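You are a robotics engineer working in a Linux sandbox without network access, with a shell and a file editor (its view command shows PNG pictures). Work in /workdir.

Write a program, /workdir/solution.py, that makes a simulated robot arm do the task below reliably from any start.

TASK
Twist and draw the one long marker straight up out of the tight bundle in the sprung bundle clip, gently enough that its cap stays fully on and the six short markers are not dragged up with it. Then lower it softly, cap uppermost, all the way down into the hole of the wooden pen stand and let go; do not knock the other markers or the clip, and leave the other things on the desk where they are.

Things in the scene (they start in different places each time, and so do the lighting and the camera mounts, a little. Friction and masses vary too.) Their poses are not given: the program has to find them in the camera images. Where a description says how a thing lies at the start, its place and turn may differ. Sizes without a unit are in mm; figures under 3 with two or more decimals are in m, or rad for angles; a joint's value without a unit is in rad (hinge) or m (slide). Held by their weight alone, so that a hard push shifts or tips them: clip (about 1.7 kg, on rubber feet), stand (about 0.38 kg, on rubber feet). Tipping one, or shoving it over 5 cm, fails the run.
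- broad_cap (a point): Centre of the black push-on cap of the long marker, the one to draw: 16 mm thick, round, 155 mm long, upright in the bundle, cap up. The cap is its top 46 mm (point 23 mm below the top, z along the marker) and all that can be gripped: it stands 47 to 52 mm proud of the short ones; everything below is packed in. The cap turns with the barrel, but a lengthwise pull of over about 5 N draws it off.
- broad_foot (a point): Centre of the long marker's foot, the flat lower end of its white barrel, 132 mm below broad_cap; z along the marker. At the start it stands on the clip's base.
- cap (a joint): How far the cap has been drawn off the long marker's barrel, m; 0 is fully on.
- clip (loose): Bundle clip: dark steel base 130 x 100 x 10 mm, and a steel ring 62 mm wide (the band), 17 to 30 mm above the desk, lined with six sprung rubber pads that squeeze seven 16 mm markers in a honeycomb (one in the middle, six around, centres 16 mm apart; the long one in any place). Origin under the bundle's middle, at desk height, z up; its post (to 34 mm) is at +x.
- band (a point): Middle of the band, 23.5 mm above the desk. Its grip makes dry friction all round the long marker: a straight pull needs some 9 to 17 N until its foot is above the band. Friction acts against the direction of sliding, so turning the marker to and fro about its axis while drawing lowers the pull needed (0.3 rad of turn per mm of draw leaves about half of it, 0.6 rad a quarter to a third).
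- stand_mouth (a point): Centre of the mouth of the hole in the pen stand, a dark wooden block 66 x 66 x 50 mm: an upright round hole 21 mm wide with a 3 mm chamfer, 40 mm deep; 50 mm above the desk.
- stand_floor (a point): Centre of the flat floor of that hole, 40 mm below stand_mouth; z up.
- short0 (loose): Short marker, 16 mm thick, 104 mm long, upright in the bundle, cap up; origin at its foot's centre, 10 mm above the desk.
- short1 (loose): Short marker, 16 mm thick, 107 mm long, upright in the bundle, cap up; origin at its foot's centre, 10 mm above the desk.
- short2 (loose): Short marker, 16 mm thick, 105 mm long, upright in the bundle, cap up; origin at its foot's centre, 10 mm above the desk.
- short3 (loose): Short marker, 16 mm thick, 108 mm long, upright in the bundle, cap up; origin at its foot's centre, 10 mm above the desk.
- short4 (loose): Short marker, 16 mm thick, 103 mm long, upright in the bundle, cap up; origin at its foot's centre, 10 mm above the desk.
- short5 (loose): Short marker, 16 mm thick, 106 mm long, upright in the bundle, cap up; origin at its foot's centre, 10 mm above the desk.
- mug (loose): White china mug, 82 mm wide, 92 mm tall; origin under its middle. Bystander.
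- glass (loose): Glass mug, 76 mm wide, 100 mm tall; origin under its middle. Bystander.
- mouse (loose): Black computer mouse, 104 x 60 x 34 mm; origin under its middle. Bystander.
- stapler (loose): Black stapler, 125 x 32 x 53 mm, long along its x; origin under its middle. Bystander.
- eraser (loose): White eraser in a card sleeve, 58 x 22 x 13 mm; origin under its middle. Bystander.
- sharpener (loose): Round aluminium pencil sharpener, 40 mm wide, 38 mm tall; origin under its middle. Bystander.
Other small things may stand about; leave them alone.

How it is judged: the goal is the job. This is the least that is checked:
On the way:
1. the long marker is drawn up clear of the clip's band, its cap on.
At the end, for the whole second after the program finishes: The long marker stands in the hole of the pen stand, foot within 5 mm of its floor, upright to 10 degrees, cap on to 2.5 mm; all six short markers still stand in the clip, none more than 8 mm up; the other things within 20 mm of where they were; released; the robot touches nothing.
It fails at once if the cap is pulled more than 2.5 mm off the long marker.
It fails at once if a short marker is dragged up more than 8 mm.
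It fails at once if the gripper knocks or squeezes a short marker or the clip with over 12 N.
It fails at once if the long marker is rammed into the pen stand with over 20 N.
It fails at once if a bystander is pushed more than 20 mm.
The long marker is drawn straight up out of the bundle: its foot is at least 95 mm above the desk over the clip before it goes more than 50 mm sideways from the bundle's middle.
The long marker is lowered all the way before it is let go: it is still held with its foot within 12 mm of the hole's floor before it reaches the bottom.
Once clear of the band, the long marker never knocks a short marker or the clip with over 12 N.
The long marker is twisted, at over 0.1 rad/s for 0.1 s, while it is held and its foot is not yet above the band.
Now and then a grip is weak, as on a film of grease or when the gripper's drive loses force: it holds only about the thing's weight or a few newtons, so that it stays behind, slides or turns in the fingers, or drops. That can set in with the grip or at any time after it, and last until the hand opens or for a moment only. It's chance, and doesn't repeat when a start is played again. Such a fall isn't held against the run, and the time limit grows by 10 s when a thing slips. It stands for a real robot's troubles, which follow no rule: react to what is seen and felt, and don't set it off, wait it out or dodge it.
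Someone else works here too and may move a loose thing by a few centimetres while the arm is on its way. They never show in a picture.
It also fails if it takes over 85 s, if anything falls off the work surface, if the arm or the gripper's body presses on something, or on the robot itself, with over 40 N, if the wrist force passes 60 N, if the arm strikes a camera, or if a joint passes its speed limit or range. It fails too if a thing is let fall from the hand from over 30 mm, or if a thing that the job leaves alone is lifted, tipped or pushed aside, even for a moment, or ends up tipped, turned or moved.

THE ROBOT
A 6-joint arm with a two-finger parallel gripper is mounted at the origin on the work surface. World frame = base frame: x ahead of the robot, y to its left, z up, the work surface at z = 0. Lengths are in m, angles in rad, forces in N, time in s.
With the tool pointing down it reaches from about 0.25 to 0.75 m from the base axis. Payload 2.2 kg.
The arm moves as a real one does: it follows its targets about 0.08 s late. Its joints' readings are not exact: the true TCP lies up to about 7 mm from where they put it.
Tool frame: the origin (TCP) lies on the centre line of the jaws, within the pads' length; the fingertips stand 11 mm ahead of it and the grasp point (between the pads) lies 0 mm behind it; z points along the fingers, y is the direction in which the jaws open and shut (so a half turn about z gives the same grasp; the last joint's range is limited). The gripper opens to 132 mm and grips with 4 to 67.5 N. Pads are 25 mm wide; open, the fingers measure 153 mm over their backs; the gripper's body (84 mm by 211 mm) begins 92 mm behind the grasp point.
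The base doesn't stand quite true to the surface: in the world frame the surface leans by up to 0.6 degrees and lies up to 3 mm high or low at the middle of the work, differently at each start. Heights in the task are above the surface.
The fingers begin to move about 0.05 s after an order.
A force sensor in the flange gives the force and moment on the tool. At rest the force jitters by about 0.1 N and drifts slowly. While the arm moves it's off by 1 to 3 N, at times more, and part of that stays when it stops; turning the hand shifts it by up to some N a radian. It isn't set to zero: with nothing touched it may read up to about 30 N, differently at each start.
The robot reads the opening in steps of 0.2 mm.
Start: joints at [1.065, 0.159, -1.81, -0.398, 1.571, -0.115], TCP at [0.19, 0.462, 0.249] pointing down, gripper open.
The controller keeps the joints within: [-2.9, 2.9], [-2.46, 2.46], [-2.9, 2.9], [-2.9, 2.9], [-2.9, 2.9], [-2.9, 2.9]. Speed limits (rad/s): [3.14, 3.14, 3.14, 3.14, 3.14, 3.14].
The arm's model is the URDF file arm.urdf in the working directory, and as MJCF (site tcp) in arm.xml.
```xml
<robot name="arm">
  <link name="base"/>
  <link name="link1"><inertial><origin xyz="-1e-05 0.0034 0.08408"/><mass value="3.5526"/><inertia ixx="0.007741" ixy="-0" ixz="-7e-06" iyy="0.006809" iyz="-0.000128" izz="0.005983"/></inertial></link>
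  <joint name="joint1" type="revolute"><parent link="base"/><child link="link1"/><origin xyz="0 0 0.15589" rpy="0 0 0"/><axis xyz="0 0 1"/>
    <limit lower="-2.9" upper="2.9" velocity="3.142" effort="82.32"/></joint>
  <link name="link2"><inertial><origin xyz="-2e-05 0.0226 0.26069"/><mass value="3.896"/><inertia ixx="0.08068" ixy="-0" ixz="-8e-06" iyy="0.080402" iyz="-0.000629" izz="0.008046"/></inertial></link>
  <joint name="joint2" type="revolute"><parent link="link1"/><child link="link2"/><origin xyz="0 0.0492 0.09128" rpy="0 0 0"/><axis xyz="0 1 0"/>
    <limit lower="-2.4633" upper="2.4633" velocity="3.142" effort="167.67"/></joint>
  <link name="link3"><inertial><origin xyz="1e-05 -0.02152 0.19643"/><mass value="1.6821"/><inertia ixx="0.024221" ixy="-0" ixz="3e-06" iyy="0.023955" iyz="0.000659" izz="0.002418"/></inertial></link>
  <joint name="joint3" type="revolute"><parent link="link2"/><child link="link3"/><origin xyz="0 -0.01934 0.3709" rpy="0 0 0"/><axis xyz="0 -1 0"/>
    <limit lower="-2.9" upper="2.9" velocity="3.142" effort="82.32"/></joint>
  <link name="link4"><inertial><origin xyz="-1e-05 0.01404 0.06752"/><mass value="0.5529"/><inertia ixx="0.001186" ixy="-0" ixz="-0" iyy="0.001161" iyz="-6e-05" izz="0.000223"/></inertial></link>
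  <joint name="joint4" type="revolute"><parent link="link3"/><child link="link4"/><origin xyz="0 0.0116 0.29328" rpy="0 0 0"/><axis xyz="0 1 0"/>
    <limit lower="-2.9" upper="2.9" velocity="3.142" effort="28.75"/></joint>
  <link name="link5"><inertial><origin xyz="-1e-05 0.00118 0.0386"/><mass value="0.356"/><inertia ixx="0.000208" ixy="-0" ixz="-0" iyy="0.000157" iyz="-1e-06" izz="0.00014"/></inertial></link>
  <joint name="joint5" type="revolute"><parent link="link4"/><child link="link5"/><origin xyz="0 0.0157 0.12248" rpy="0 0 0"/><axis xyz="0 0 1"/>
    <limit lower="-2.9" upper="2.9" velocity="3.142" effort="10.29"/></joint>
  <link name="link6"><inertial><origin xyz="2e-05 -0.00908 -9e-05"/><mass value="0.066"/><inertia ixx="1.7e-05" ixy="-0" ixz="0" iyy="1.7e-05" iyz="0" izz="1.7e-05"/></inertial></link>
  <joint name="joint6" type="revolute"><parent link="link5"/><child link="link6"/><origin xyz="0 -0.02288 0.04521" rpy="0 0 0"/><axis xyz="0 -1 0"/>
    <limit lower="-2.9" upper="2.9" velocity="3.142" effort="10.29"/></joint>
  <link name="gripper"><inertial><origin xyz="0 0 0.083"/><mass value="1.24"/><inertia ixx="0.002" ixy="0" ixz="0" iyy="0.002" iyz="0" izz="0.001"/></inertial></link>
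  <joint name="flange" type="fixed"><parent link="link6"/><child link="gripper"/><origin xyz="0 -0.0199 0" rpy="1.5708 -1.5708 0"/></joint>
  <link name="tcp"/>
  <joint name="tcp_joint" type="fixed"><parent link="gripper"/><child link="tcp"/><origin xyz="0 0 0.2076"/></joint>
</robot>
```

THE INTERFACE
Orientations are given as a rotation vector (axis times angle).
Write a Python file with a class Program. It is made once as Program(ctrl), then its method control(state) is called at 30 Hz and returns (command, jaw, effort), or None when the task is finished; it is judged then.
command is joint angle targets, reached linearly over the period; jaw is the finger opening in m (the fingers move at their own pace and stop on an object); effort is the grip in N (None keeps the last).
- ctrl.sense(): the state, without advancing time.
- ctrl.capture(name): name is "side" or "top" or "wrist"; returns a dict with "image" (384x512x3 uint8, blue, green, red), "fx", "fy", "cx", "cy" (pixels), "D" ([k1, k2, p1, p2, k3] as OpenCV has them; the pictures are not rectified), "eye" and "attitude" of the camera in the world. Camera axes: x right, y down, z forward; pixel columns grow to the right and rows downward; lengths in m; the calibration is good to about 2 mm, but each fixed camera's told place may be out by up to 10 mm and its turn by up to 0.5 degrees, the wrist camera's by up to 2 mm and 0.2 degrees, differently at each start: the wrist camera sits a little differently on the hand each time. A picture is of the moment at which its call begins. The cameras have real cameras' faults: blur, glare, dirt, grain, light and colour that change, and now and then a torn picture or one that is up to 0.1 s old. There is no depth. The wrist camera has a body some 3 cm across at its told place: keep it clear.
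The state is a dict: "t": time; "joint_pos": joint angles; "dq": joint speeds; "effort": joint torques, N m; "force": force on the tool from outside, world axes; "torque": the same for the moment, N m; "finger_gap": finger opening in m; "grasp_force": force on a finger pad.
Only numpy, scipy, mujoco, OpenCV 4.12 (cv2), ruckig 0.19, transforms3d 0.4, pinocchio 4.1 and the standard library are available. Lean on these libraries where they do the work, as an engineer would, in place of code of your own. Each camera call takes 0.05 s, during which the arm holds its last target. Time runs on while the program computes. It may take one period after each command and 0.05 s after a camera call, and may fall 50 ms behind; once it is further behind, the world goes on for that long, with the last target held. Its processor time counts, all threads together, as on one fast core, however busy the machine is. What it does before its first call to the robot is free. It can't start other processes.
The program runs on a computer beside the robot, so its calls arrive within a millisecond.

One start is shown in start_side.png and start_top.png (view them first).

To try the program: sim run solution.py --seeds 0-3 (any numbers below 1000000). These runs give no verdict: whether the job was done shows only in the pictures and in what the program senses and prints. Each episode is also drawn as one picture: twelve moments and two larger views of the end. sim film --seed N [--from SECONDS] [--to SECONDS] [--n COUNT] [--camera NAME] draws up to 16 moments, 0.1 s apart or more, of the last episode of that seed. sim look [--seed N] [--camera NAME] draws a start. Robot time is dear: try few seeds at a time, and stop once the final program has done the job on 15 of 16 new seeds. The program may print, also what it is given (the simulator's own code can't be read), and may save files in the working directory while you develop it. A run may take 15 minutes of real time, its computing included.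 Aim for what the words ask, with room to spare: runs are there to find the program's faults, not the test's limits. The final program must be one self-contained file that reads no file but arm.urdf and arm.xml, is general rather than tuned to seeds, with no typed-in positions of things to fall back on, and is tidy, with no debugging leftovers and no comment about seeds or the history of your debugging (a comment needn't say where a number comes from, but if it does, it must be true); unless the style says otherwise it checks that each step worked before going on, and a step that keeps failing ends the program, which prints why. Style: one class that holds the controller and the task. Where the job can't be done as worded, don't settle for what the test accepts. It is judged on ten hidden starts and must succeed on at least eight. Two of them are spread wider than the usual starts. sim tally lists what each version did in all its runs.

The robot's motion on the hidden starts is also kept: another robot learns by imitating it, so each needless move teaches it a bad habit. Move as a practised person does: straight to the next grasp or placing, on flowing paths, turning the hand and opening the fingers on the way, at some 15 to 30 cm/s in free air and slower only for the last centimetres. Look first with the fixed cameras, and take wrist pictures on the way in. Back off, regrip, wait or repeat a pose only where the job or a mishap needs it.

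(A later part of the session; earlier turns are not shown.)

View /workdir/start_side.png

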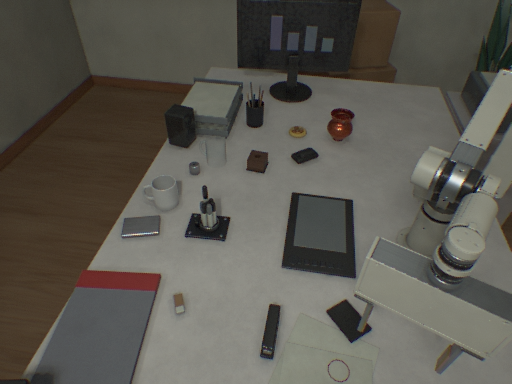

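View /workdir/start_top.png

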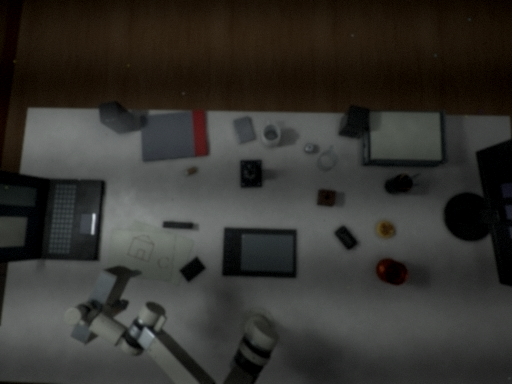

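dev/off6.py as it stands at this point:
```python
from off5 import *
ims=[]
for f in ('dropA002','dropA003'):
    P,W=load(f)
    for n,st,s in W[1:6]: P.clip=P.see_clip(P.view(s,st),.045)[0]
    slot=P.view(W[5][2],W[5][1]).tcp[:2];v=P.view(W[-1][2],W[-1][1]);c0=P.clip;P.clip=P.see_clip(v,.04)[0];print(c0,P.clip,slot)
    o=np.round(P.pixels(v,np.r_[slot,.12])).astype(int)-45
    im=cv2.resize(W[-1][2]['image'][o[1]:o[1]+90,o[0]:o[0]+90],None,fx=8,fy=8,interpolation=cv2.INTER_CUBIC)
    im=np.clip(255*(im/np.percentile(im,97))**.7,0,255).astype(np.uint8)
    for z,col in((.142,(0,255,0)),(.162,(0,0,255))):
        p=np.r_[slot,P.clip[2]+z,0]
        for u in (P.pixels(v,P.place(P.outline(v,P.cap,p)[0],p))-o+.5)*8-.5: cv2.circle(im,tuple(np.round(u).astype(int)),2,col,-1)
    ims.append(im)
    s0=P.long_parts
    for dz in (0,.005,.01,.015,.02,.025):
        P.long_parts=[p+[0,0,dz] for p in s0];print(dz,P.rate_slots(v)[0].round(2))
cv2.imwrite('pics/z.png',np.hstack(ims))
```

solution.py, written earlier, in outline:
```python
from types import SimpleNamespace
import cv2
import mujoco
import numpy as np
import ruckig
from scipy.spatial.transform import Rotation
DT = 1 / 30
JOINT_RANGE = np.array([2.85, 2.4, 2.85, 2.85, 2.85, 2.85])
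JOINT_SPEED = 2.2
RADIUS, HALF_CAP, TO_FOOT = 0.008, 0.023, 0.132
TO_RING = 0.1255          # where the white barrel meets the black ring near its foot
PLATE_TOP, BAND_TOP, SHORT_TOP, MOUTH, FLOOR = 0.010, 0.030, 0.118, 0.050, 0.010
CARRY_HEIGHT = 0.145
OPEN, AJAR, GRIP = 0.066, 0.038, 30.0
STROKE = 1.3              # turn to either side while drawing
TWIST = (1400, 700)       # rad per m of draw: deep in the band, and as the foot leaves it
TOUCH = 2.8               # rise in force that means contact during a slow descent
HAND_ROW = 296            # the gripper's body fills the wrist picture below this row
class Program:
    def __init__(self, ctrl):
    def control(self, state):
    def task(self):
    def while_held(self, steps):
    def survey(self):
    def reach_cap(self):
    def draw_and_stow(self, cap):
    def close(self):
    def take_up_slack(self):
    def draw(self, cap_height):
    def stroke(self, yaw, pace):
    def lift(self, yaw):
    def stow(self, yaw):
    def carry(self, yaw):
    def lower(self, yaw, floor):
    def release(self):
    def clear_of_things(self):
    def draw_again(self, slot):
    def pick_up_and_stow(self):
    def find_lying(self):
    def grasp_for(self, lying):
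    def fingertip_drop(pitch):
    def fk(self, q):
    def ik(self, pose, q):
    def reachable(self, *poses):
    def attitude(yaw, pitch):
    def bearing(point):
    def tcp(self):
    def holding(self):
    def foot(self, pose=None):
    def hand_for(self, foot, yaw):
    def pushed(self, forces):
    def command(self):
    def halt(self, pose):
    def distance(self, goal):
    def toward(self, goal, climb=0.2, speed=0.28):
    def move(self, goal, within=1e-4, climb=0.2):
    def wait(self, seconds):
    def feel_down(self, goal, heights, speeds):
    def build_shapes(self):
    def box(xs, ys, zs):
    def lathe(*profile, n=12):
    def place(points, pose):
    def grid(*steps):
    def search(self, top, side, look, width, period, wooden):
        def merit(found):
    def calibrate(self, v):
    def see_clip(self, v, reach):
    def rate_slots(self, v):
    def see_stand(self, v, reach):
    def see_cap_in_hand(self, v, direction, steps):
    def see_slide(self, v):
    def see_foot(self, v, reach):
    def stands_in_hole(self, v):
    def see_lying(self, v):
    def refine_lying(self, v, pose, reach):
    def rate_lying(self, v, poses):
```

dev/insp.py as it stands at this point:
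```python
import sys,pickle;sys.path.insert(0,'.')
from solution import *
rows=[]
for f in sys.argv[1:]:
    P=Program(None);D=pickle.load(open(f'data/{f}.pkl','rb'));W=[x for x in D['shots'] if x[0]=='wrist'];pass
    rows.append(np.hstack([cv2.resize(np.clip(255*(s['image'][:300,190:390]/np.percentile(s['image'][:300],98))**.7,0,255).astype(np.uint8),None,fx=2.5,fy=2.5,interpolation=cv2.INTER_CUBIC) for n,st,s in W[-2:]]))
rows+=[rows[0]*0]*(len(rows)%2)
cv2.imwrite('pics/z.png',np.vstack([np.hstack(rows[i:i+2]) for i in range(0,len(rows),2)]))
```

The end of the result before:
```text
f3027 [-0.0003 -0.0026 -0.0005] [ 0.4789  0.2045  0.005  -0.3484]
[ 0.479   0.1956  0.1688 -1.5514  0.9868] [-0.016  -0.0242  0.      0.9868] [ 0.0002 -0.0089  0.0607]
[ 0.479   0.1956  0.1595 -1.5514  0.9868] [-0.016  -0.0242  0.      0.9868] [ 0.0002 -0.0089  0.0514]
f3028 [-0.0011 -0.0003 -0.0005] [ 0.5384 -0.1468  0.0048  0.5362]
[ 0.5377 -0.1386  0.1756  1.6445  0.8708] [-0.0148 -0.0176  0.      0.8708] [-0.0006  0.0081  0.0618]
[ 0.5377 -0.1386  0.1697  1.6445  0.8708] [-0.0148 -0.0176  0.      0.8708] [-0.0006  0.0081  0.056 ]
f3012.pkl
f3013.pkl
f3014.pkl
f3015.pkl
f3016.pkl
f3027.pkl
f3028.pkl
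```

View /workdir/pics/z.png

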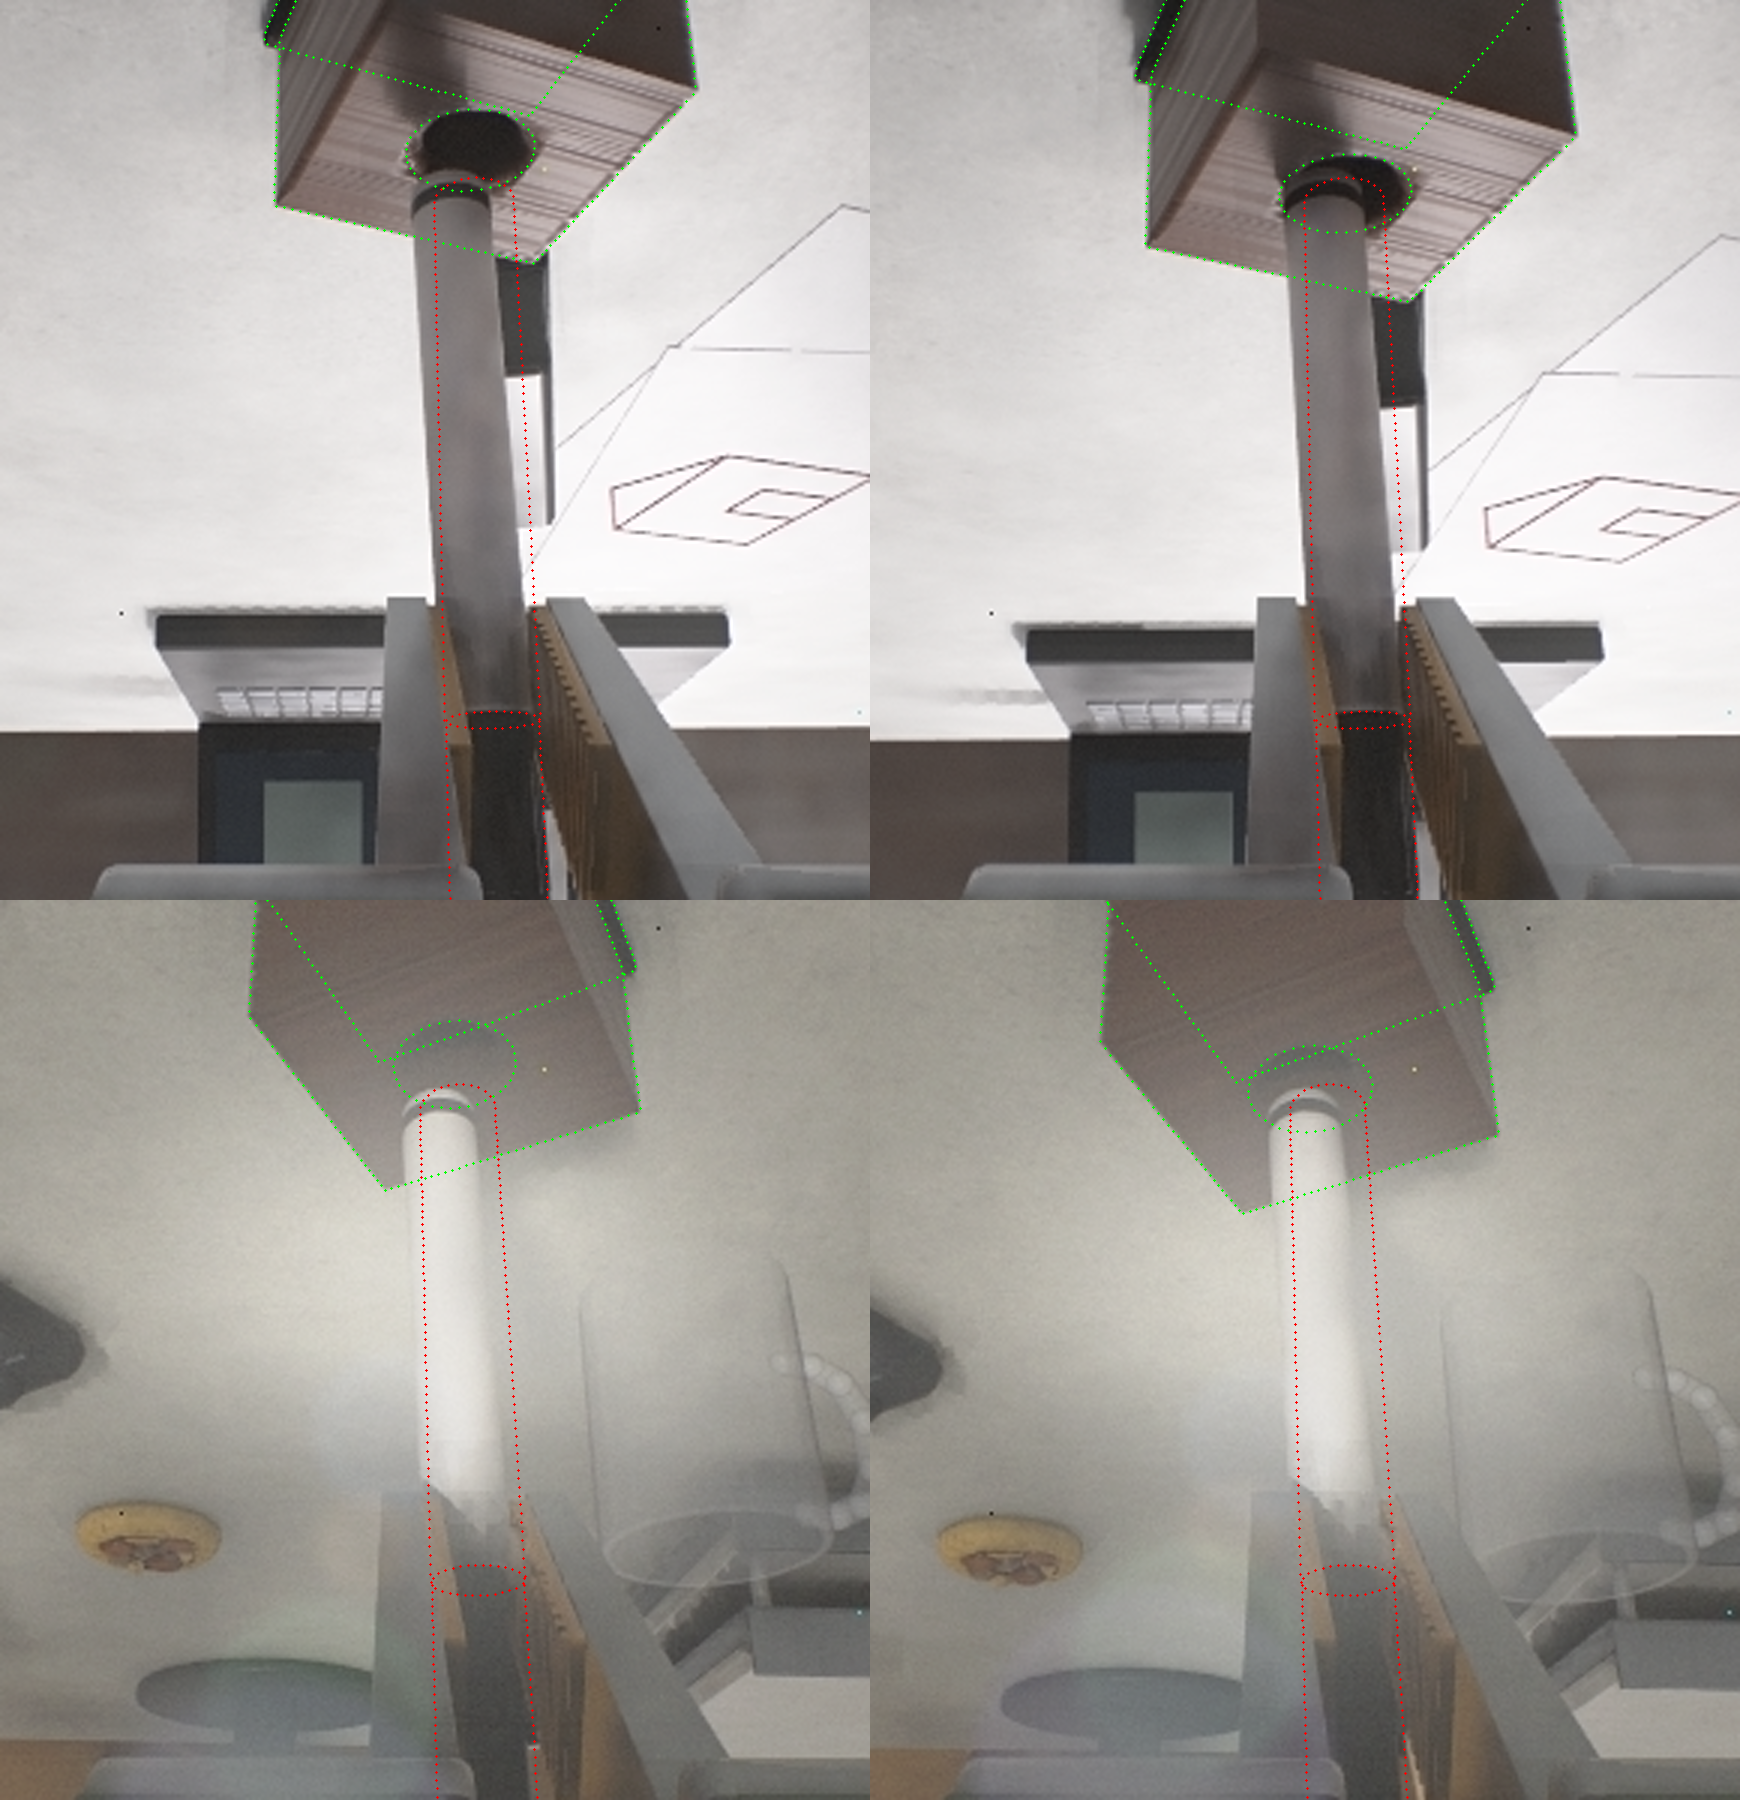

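```bash
cd /workdir && cat > dev/off6.py <<'E'
import sys,pickle,time,glob;sys.path.insert(0,'.')
from solution import *
np.set_printoptions(precision=4,suppress=True,linewidth=190)
for f in sys.argv[1:]:
    D=pickle.load(open(f,'rb'));W=[x for x in D['shots'] if x[0]=='wrist']
    if 'stand' not in D: continue
    P=Program(None);P.view(W[0][2],W[0][1]);P.mount=D['mount'];P.stand=D['stand'];print(f,P.mount)
    k=0
    for w in W:
        v=P.view(w[2],w[1]);l=[l for l in D['log'] if l[0]['t']<=w[1]['t']+1e-6]
        if not l: continue
        pose=l[-1][2]
        if abs(w[1]['finger_gap']-.016)>.003 or np.linalg.norm(pose[:2]-P.stand[:2])>.03: continue
        s=pose[4]>.3
        P.held=np.array([-.023*np.cos(pose[4])*s+.008*0,-.023*np.sin(pose[4])*s,0,pose[4]]);P.see_slide(v)
        h=P.foot(pose)[2]-P.stand[2]
        if not .054<h<.09: continue
        t=time.time()
        a=P.scan(P.from_hand(v),P.held_barrel,-1,P.held+P.grid([0],[0],[0],np.arange(-.04,.04,.002)),lambda d:d<-.55,depth=6)
        b=P.scan(P.from_hand(v),P.held_barrel,-1,P.held+P.grid([0],[0],np.arange(-.006,.0061,.0005),np.arange(-.04,.04,.002)),lambda d:d<-.55,depth=6)
        print('   %.1f h %.3f'%(w[1]['t'],h),(a[0]-P.held)[2:],'%.2f'%a[1],(b[0]-P.held)[2:],'%.2f  %.3fs'%(b[1],time.time()-t));k+=1
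        if k>=4:break
E
python dev/off6.py data/f30*.pkl data/run02*.pkl data/f1*.pkl data/f2*.pkl; ls data; sim film --seed 27 --from 18 --to 34 --n 16 --camera top;  sim film --seed 28 --from 17 --to 34 --n 16 --camera top
```

```text
data/f3012.pkl [-0.0007 -0.0011  0.0008]
   31.1 h 0.075 [ 0.    -0.016] 0.23 [-0.003 -0.014] 0.77  0.002s
   31.3 h 0.061 [ 0.   -0.04] 0.34 [-0.0025 -0.04  ] 0.86  0.002s
data/f3013.pkl [-0.0003 -0.0024  0.0007]
data/f3014.pkl [ 0.0006 -0.0017 -0.0001]
   28.9 h 0.078 [0.    0.028] 0.51 [-0.0045  0.01  ] 0.52  0.002s
   29.2 h 0.060 [0.    0.012] 0.35 [0.    0.012] 0.35  0.002s
   29.7 h 0.064 [ 0.   -0.04] 0.17 [ 0.004 -0.04 ] 0.28  0.002s
   30.1 h 0.066 [ 0.   -0.04] 0.08 [ 0.0045 -0.036 ] 0.11  0.002s
data/f3015.pkl [-0.0004  0.0006  0.001 ]
   31.3 h 0.078 [ 0.    -0.014] 0.67 [ 0.001 -0.014] 0.87  0.002s
   31.8 h 0.058 [0.    0.038] 0.09 [0.006 0.038] 0.13  0.002s
   32.2 h 0.062 [0.    0.024] 0.69 [ 0.001 -0.04 ] 0.89  0.002s
   32.3 h 0.062 [0.    0.022] 0.67 [ 0.001 -0.04 ] 0.93  0.002s
data/f3016.pkl [ 0.001  -0.001   0.0004]
   28.8 h 0.077 [ 0.    -0.026] 0.29 [-0.002 -0.024] 0.63  0.002s
   29.1 h 0.058 [ 0.   -0.04] 0.45 [-0.002 -0.036] 0.75  0.002s
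   29.3 h 0.061 [ 0.   -0.04] 0.34 [-0.002 -0.04 ] 0.71  0.002s
   30.4 h 0.065 [ 0.   -0.04] 0.29 [-0.002 -0.04 ] 0.65  0.002s
data/f3027.pkl [-0.0003 -0.0026 -0.0005]
   32.4 h 0.074 [ 0.   -0.04] 0.08 [-0.0035 -0.04  ] 0.34  0.002s
   32.8 h 0.057 [0.    0.032] 0.08 [-0.0045  0.002 ] 0.23  0.002s
   33.0 h 0.061 [ 0.   -0.04] 0.14 [-0.004 -0.04 ] 0.51  0.002s
   33.1 h 0.061 [ 0.   -0.04] 0.16 [-0.004 -0.04 ] 0.59  0.002s
data/f3028.pkl [-0.0011 -0.0003 -0.0005]
data/run020.pkl [-0.0004 -0.0012  0.0006]
   22.7 h 0.076 [0.    0.014] 0.78 [0.    0.014] 0.78  0.002s
   23.0 h 0.061 [0.    0.002] 0.84 [-0.002  0.006] 0.89  0.002s
data/run021.pkl [-0.0009 -0.0015 -0.0001]
   19.5 h 0.074 [0.    0.002] 0.84 [-0.0005  0.002 ] 0.85  0.002s
   19.8 h 0.057 [0.    0.004] 0.94 [-0.0005  0.004 ] 0.94  0.002s
data/run022.pkl [ 0.0003 -0.0017 -0.0005]
   20.1 h 0.072 [0.    0.004] 0.58 [-0.002  0.01 ] 0.78  0.002s
   20.4 h 0.055 [0.    0.006] 0.66 [-0.002  0.01 ] 0.78  0.002s
data/run023.pkl [ 0.0004 -0.0014  0.0009]
   20.1 h 0.073 [0.    0.008] 0.73 [-0.0015  0.012 ] 0.78  0.002s
   20.5 h 0.058 [0.    0.006] 0.94 [-0.001  0.008] 0.94  0.002s
data/run024.pkl [-0.0018 -0.      0.0011]
   20.7 h 0.072 [0.   0.02] 0.62 [-0.003  0.018] 0.84  0.002s
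   21.1 h 0.057 [ 0.    -0.006] 0.82 [-0.002  0.   ] 0.96  0.002s
data/f1010.pkl [ 0.0009 -0.0002  0.0003]
   30.3 h 0.078 [0.    0.026] 0.37 [-0.003  0.008] 0.78  0.002s
   30.6 h 0.061 [0.   0.01] 0.45 [-0.0035  0.014 ] 0.89  0.002s
data/f1017.pkl [-0.0013 -0.0008  0.0005]
   26.2 h 0.080 [ 0.    -0.002] 0.59 [-0.002  0.004] 0.80  0.002s
   26.4 h 0.061 [ 0.    -0.004] 0.75 [-0.0015  0.002 ] 0.91  0.002s
data/f1025.pkl [ 0.0007  0.     -0.0002]
   24.4 h 0.073 [0.    0.004] 0.75 [-0.0015  0.01  ] 0.95  0.002s
   24.7 h 0.057 [0.    0.002] 0.88 [-0.001  0.002] 0.93  0.002s
data/f2011.pkl [ 0.0014 -0.0019 -0.0002]
   25.9 h 0.076 [0.    0.022] 0.58 [-0.001  0.022] 0.60  0.002s
   26.2 h 0.059 [0.    0.004] 0.61 [-0.001  0.004] 0.64  0.002s
data/f2026.pkl [-0.0004 -0.0008 -0.0006]
   24.6 h 0.080 [ 0.   -0.04] 0.07 [-0.002 -0.04 ] 0.14  0.002s
   24.8 h 0.065 [ 0.   -0.04] 0.08 [-0.002  0.01 ] 0.14  0.002s
   25.3 h 0.062 [ 0.    -0.028] 0.54 [-0.0005 -0.028 ] 0.55  0.002s
dropA002.pkl
dropA003.pkl
dropB005.pkl
dropB006.pkl
dropB007.pkl
ex000.pkl
ex001.pkl
ex002.pkl
ex003.pkl
ex004.pkl
ex005.pkl
f1010.pkl
f1017.pkl
f1025.pkl
f2011.pkl
f2026.pkl
f3012.pkl
f3013.pkl
f3014.pkl
f3015.pkl
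f3016.pkl
f3027.pkl
f3028.pkl
run000.pkl
run001.pkl
run002.pkl
run003.pkl
run004.pkl
run005.pkl
run009.pkl
run020.pkl
run021.pkl
run022.pkl
run023.pkl
run024.pkl
start000.pkl
start001.pkl
start002.pkl
start003.pkl
start004.pkl
start005.pkl
start006.pkl
start007.pkl
start008.pkl
start009.pkl
start010.pkl
start011.pkl
start012.pkl
start013.pkl
start014.pkl
start015.pkl
start016.pkl
start017.pkl
start018.pkl
start019.pkl
picture: /workdir/pics/part_0_27.png
picture: /workdir/pics/part_1_28.png
```

View /workdir/pics/part_0_27.png

View /workdir/pics/part_1_28.png

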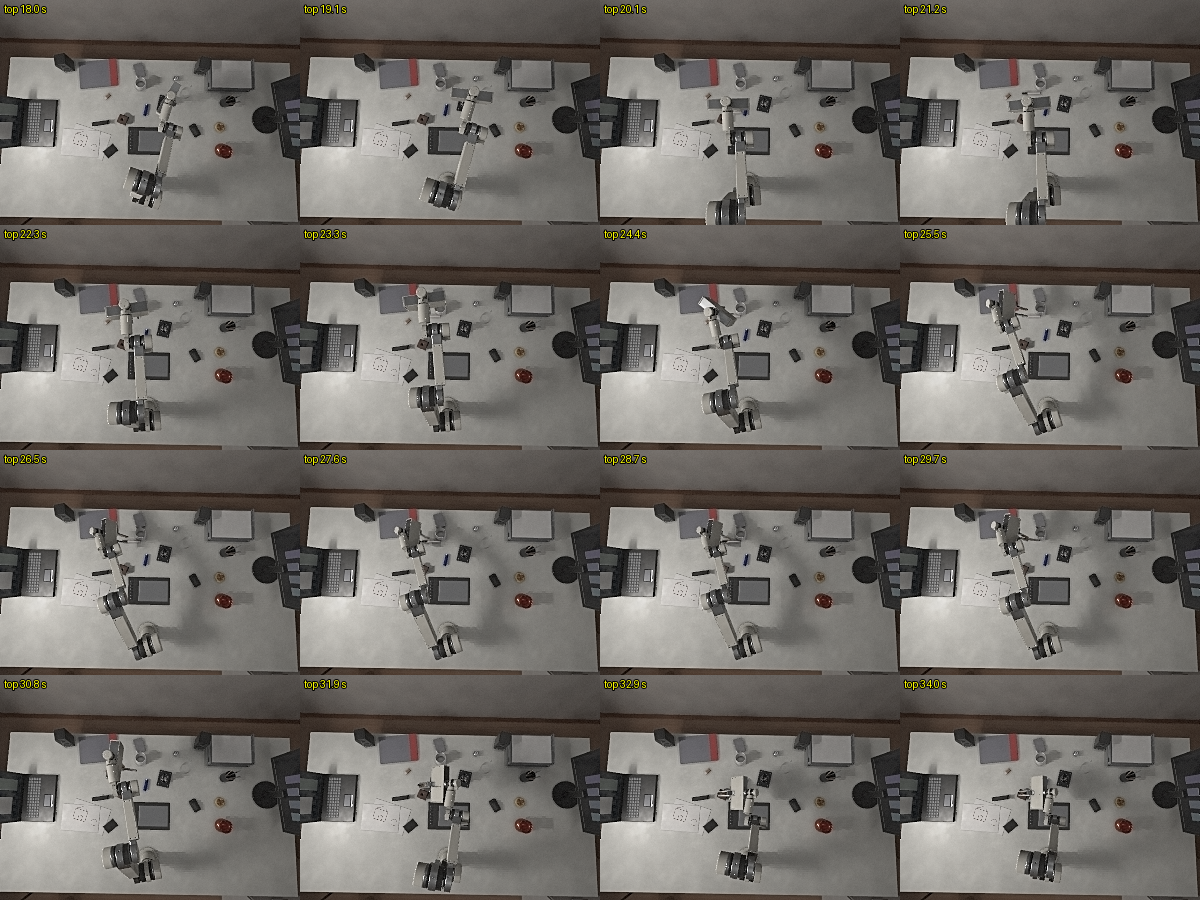

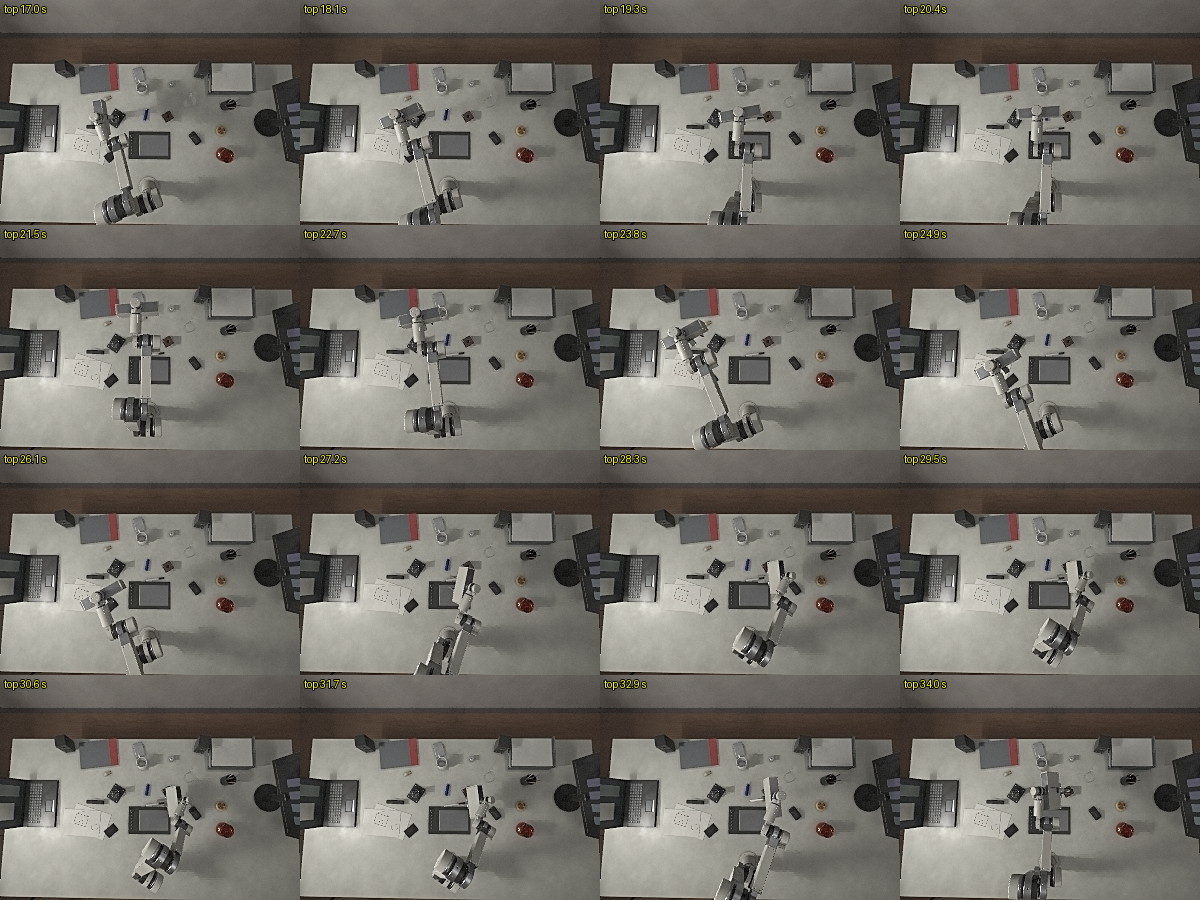

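```bash
cd /workdir && python - <<'E'
import pickle,cv2,numpy as np
ims=[]
for f,ts in (('f3027',(20.7,21.5,22.9,23.4,26.0,28.9)),('f3028',(19.6,20.3,21.8,25.4,28.6,31.0))):
    D=pickle.load(open(f'data/{f}.pkl','rb'));W=[x for x in D['shots'] if x[0]=='wrist']
    for t in ts:
        w=min(W,key=lambda w:abs(w[1]['t']-t))
        im=w[2]['image'].copy();cv2.putText(im,'%.1f'%w[1]['t'],(3,16),0,.6,(0,0,255),2);ims.append(im)
cv2.imwrite('pics/z.png',np.vstack([np.hstack(ims[i:i+3]) for i in range(0,12,3)]))
E
```

View /workdir/pics/z.png

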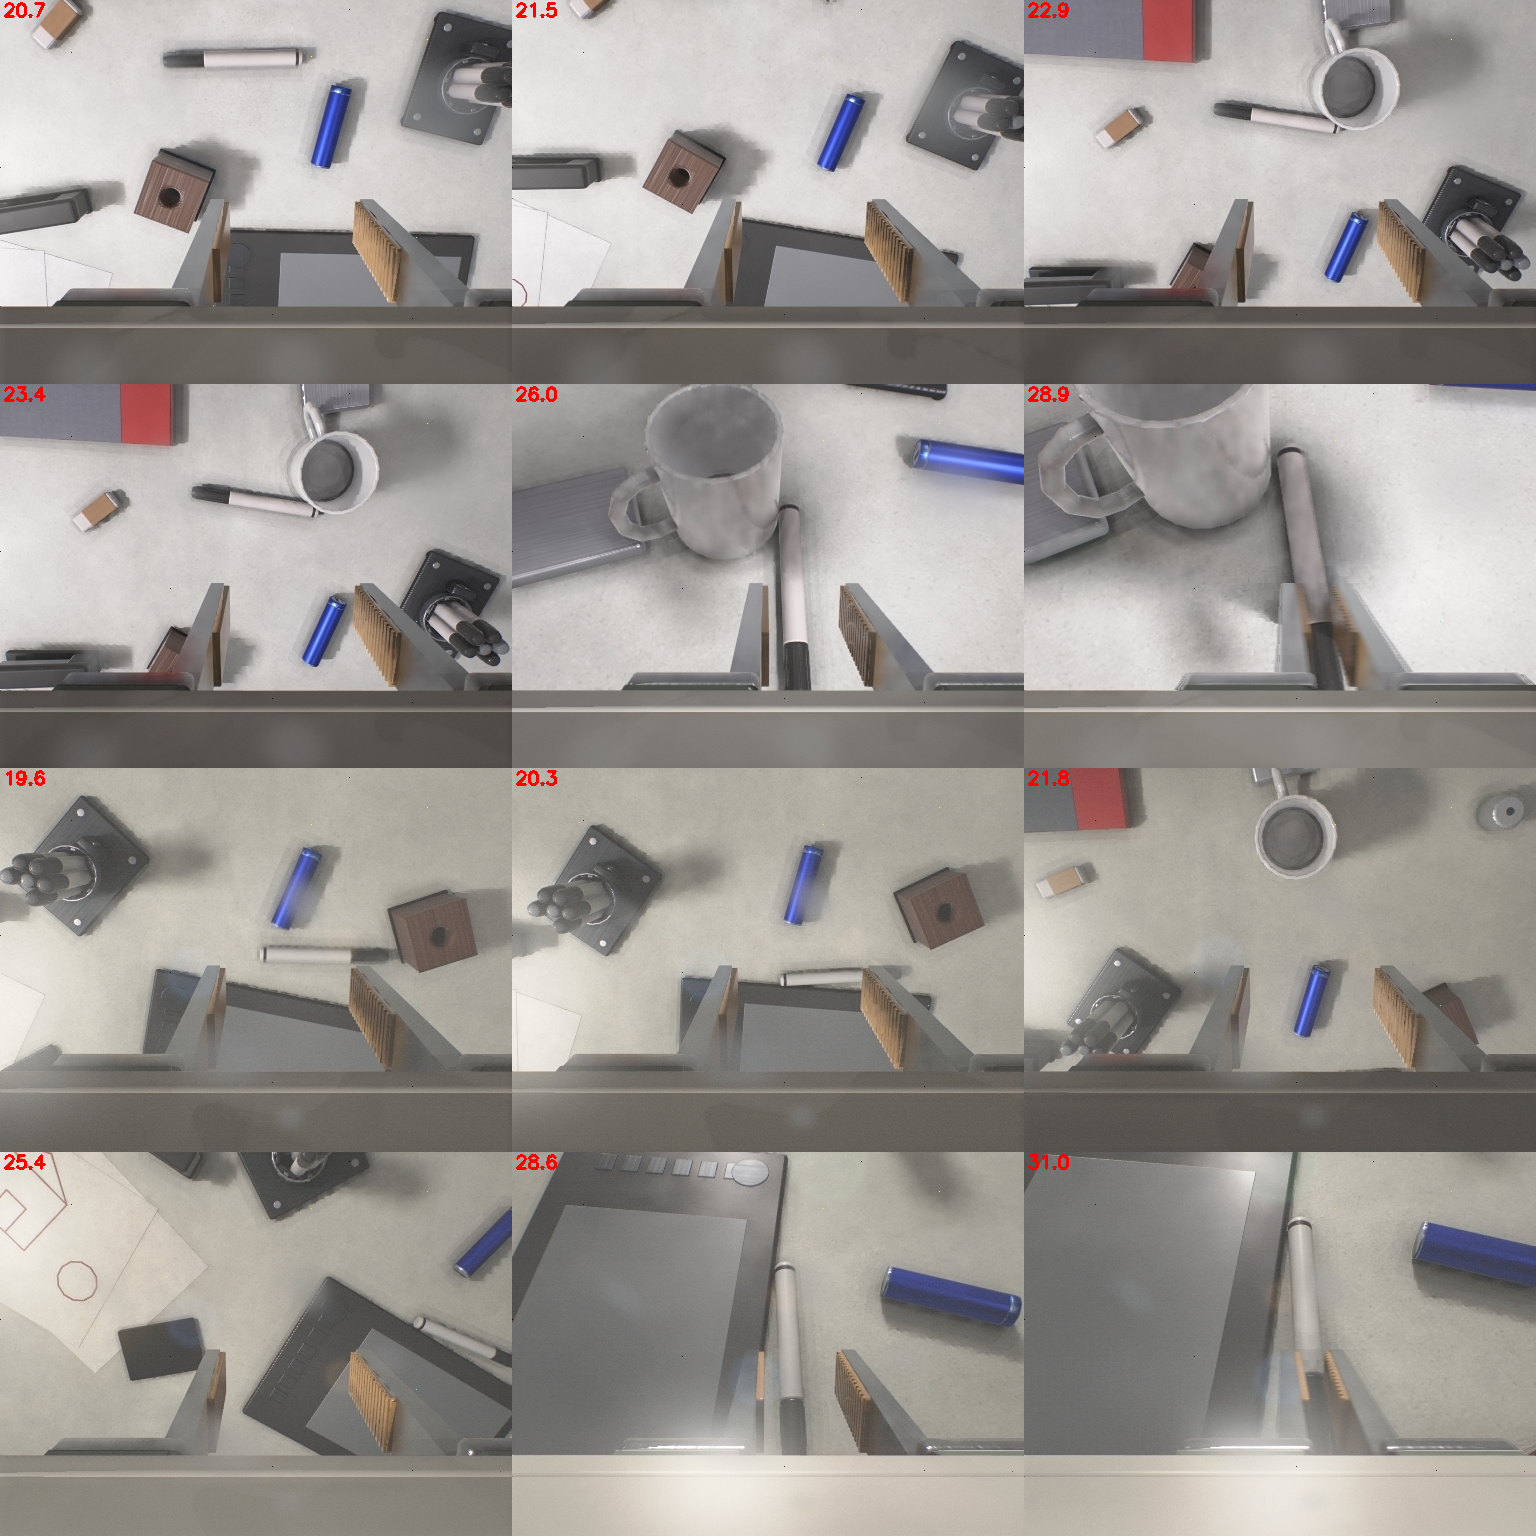

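```bash
cd /workdir && for s in 27 28; do sim film --seed $s --from 0 --to 38 --n 2 --camera top; done; python - <<'E'
import cv2,glob,os
fs=sorted(glob.glob('pics/part_*'),key=os.path.getmtime)[-2:];print(fs)
import numpy as np
im=np.vstack([cv2.imread(f) for f in fs]);print(im.shape);cv2.imwrite('pics/z.png',cv2.resize(im,None,fx=1800/im.shape[1],fy=1800/im.shape[1],interpolation=cv2.INTER_CUBIC))
E
```

View /workdir/pics/z.png

```text
picture: /workdir/pics/part_2_27.png
picture: /workdir/pics/part_3_28.png
['pics/part_2_27.png', 'pics/part_3_28.png']
(900, 1200, 3)
```

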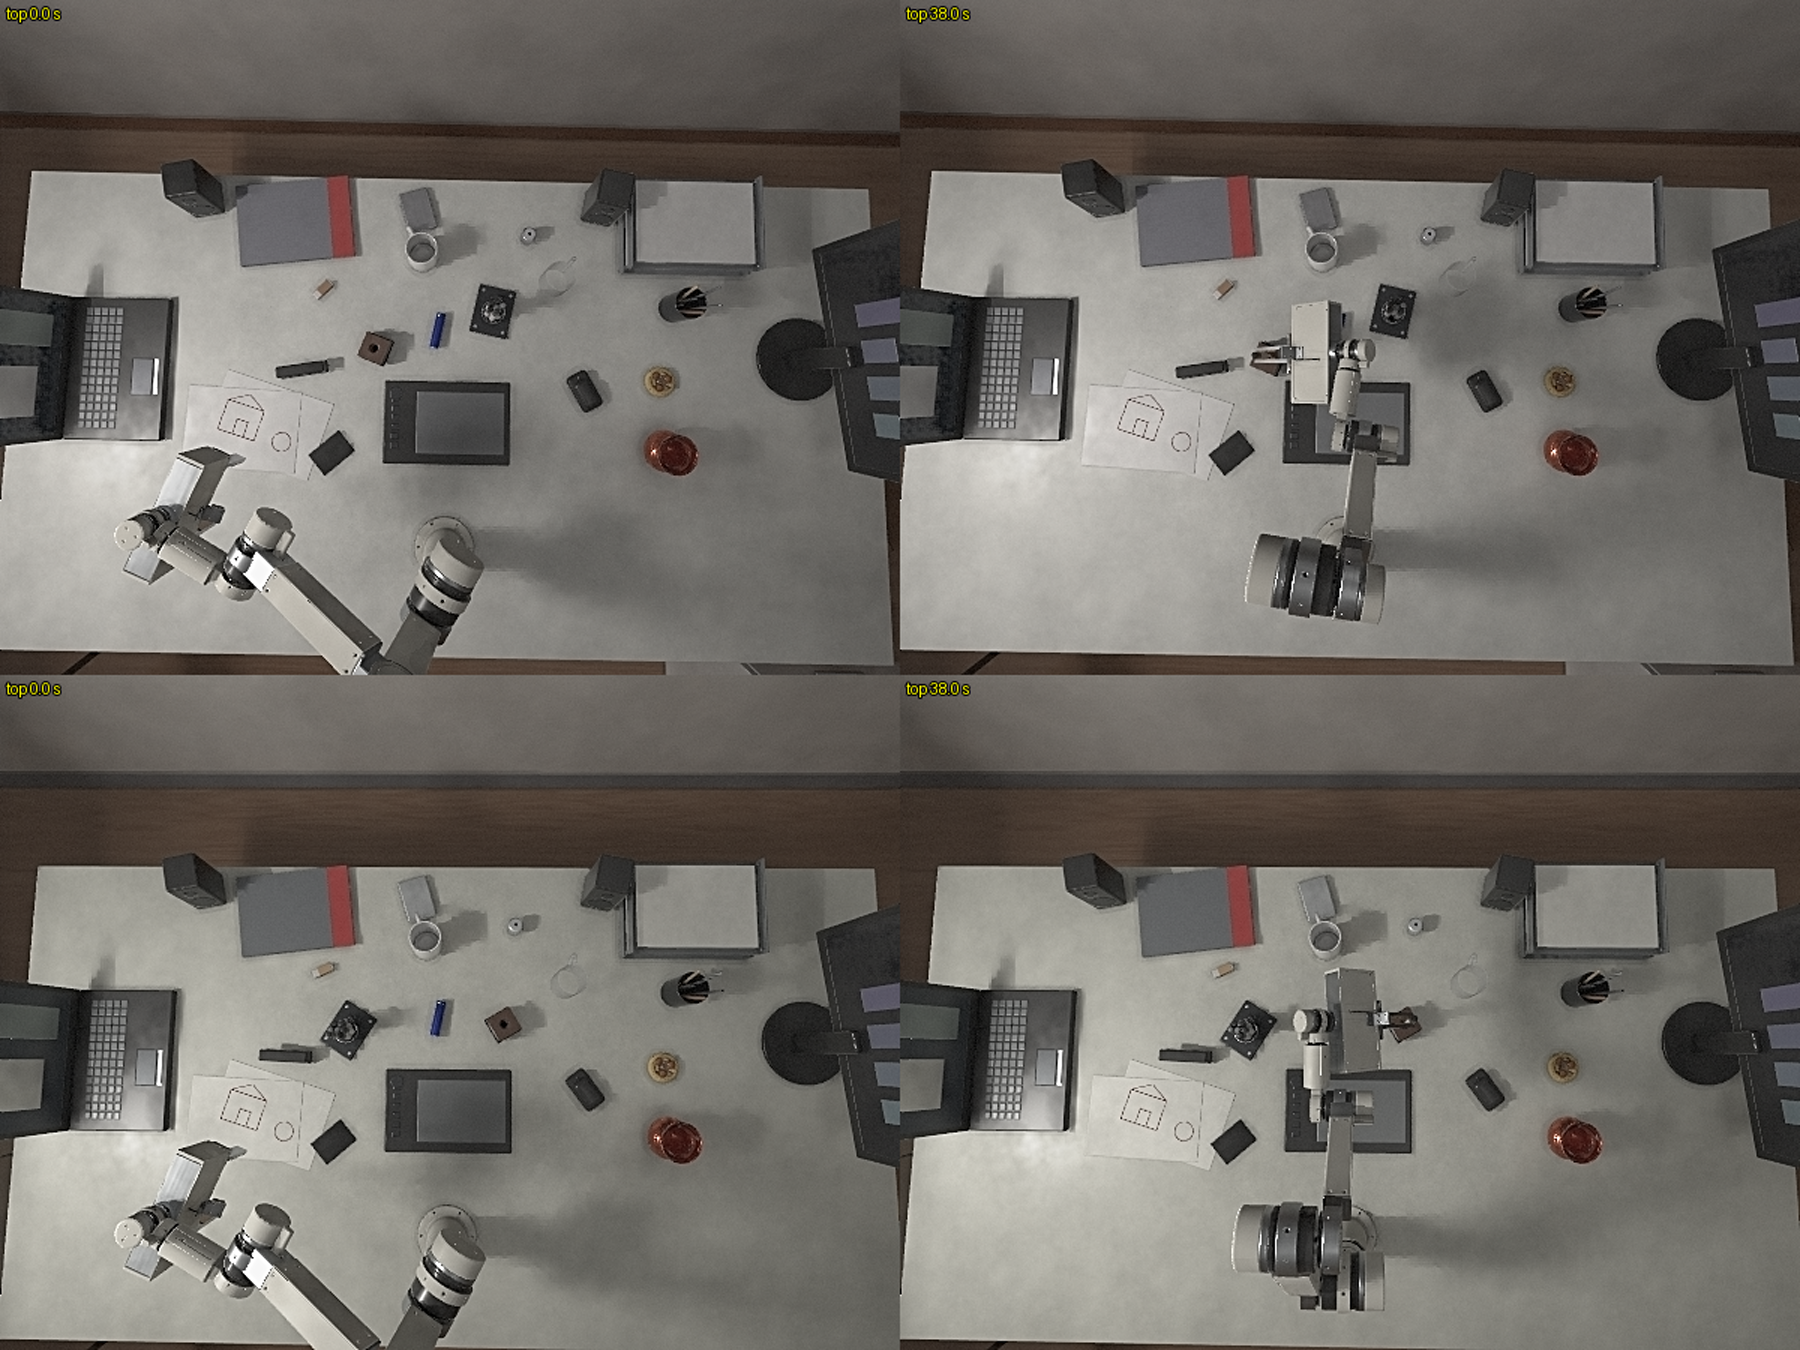

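```bash
cd /workdir && python - <<'E'
import cv2,subprocess,numpy as np
ims=[]
for a,b in ((0,3),(6,12),(17,19.5),(21,24),(28,30),(31,32),(33,38)):
    o=subprocess.run(f'sim film --seed 27 --from {a} --to {b} --n 2 --camera top',shell=True,capture_output=True,text=True).stdout.split()[-1]
    im=cv2.imread(o)
    for k,t in enumerate((a,b)):
        c=cv2.resize(im[130:270,600*k+230:600*k+410],None,fx=2.5,fy=2.5,interpolation=cv2.INTER_CUBIC);cv2.putText(c,str(t),(3,16),0,.6,(0,0,255),2);cv2.drawMarker(c,(350,137),(0,0,255),0,8);ims.append(c)
ims+=[ims[0]*0]*2
cv2.imwrite('pics/z.png',np.vstack([np.hstack(ims[i:i+4]) for i in range(0,16,4)]))
E
```

View /workdir/pics/z.png

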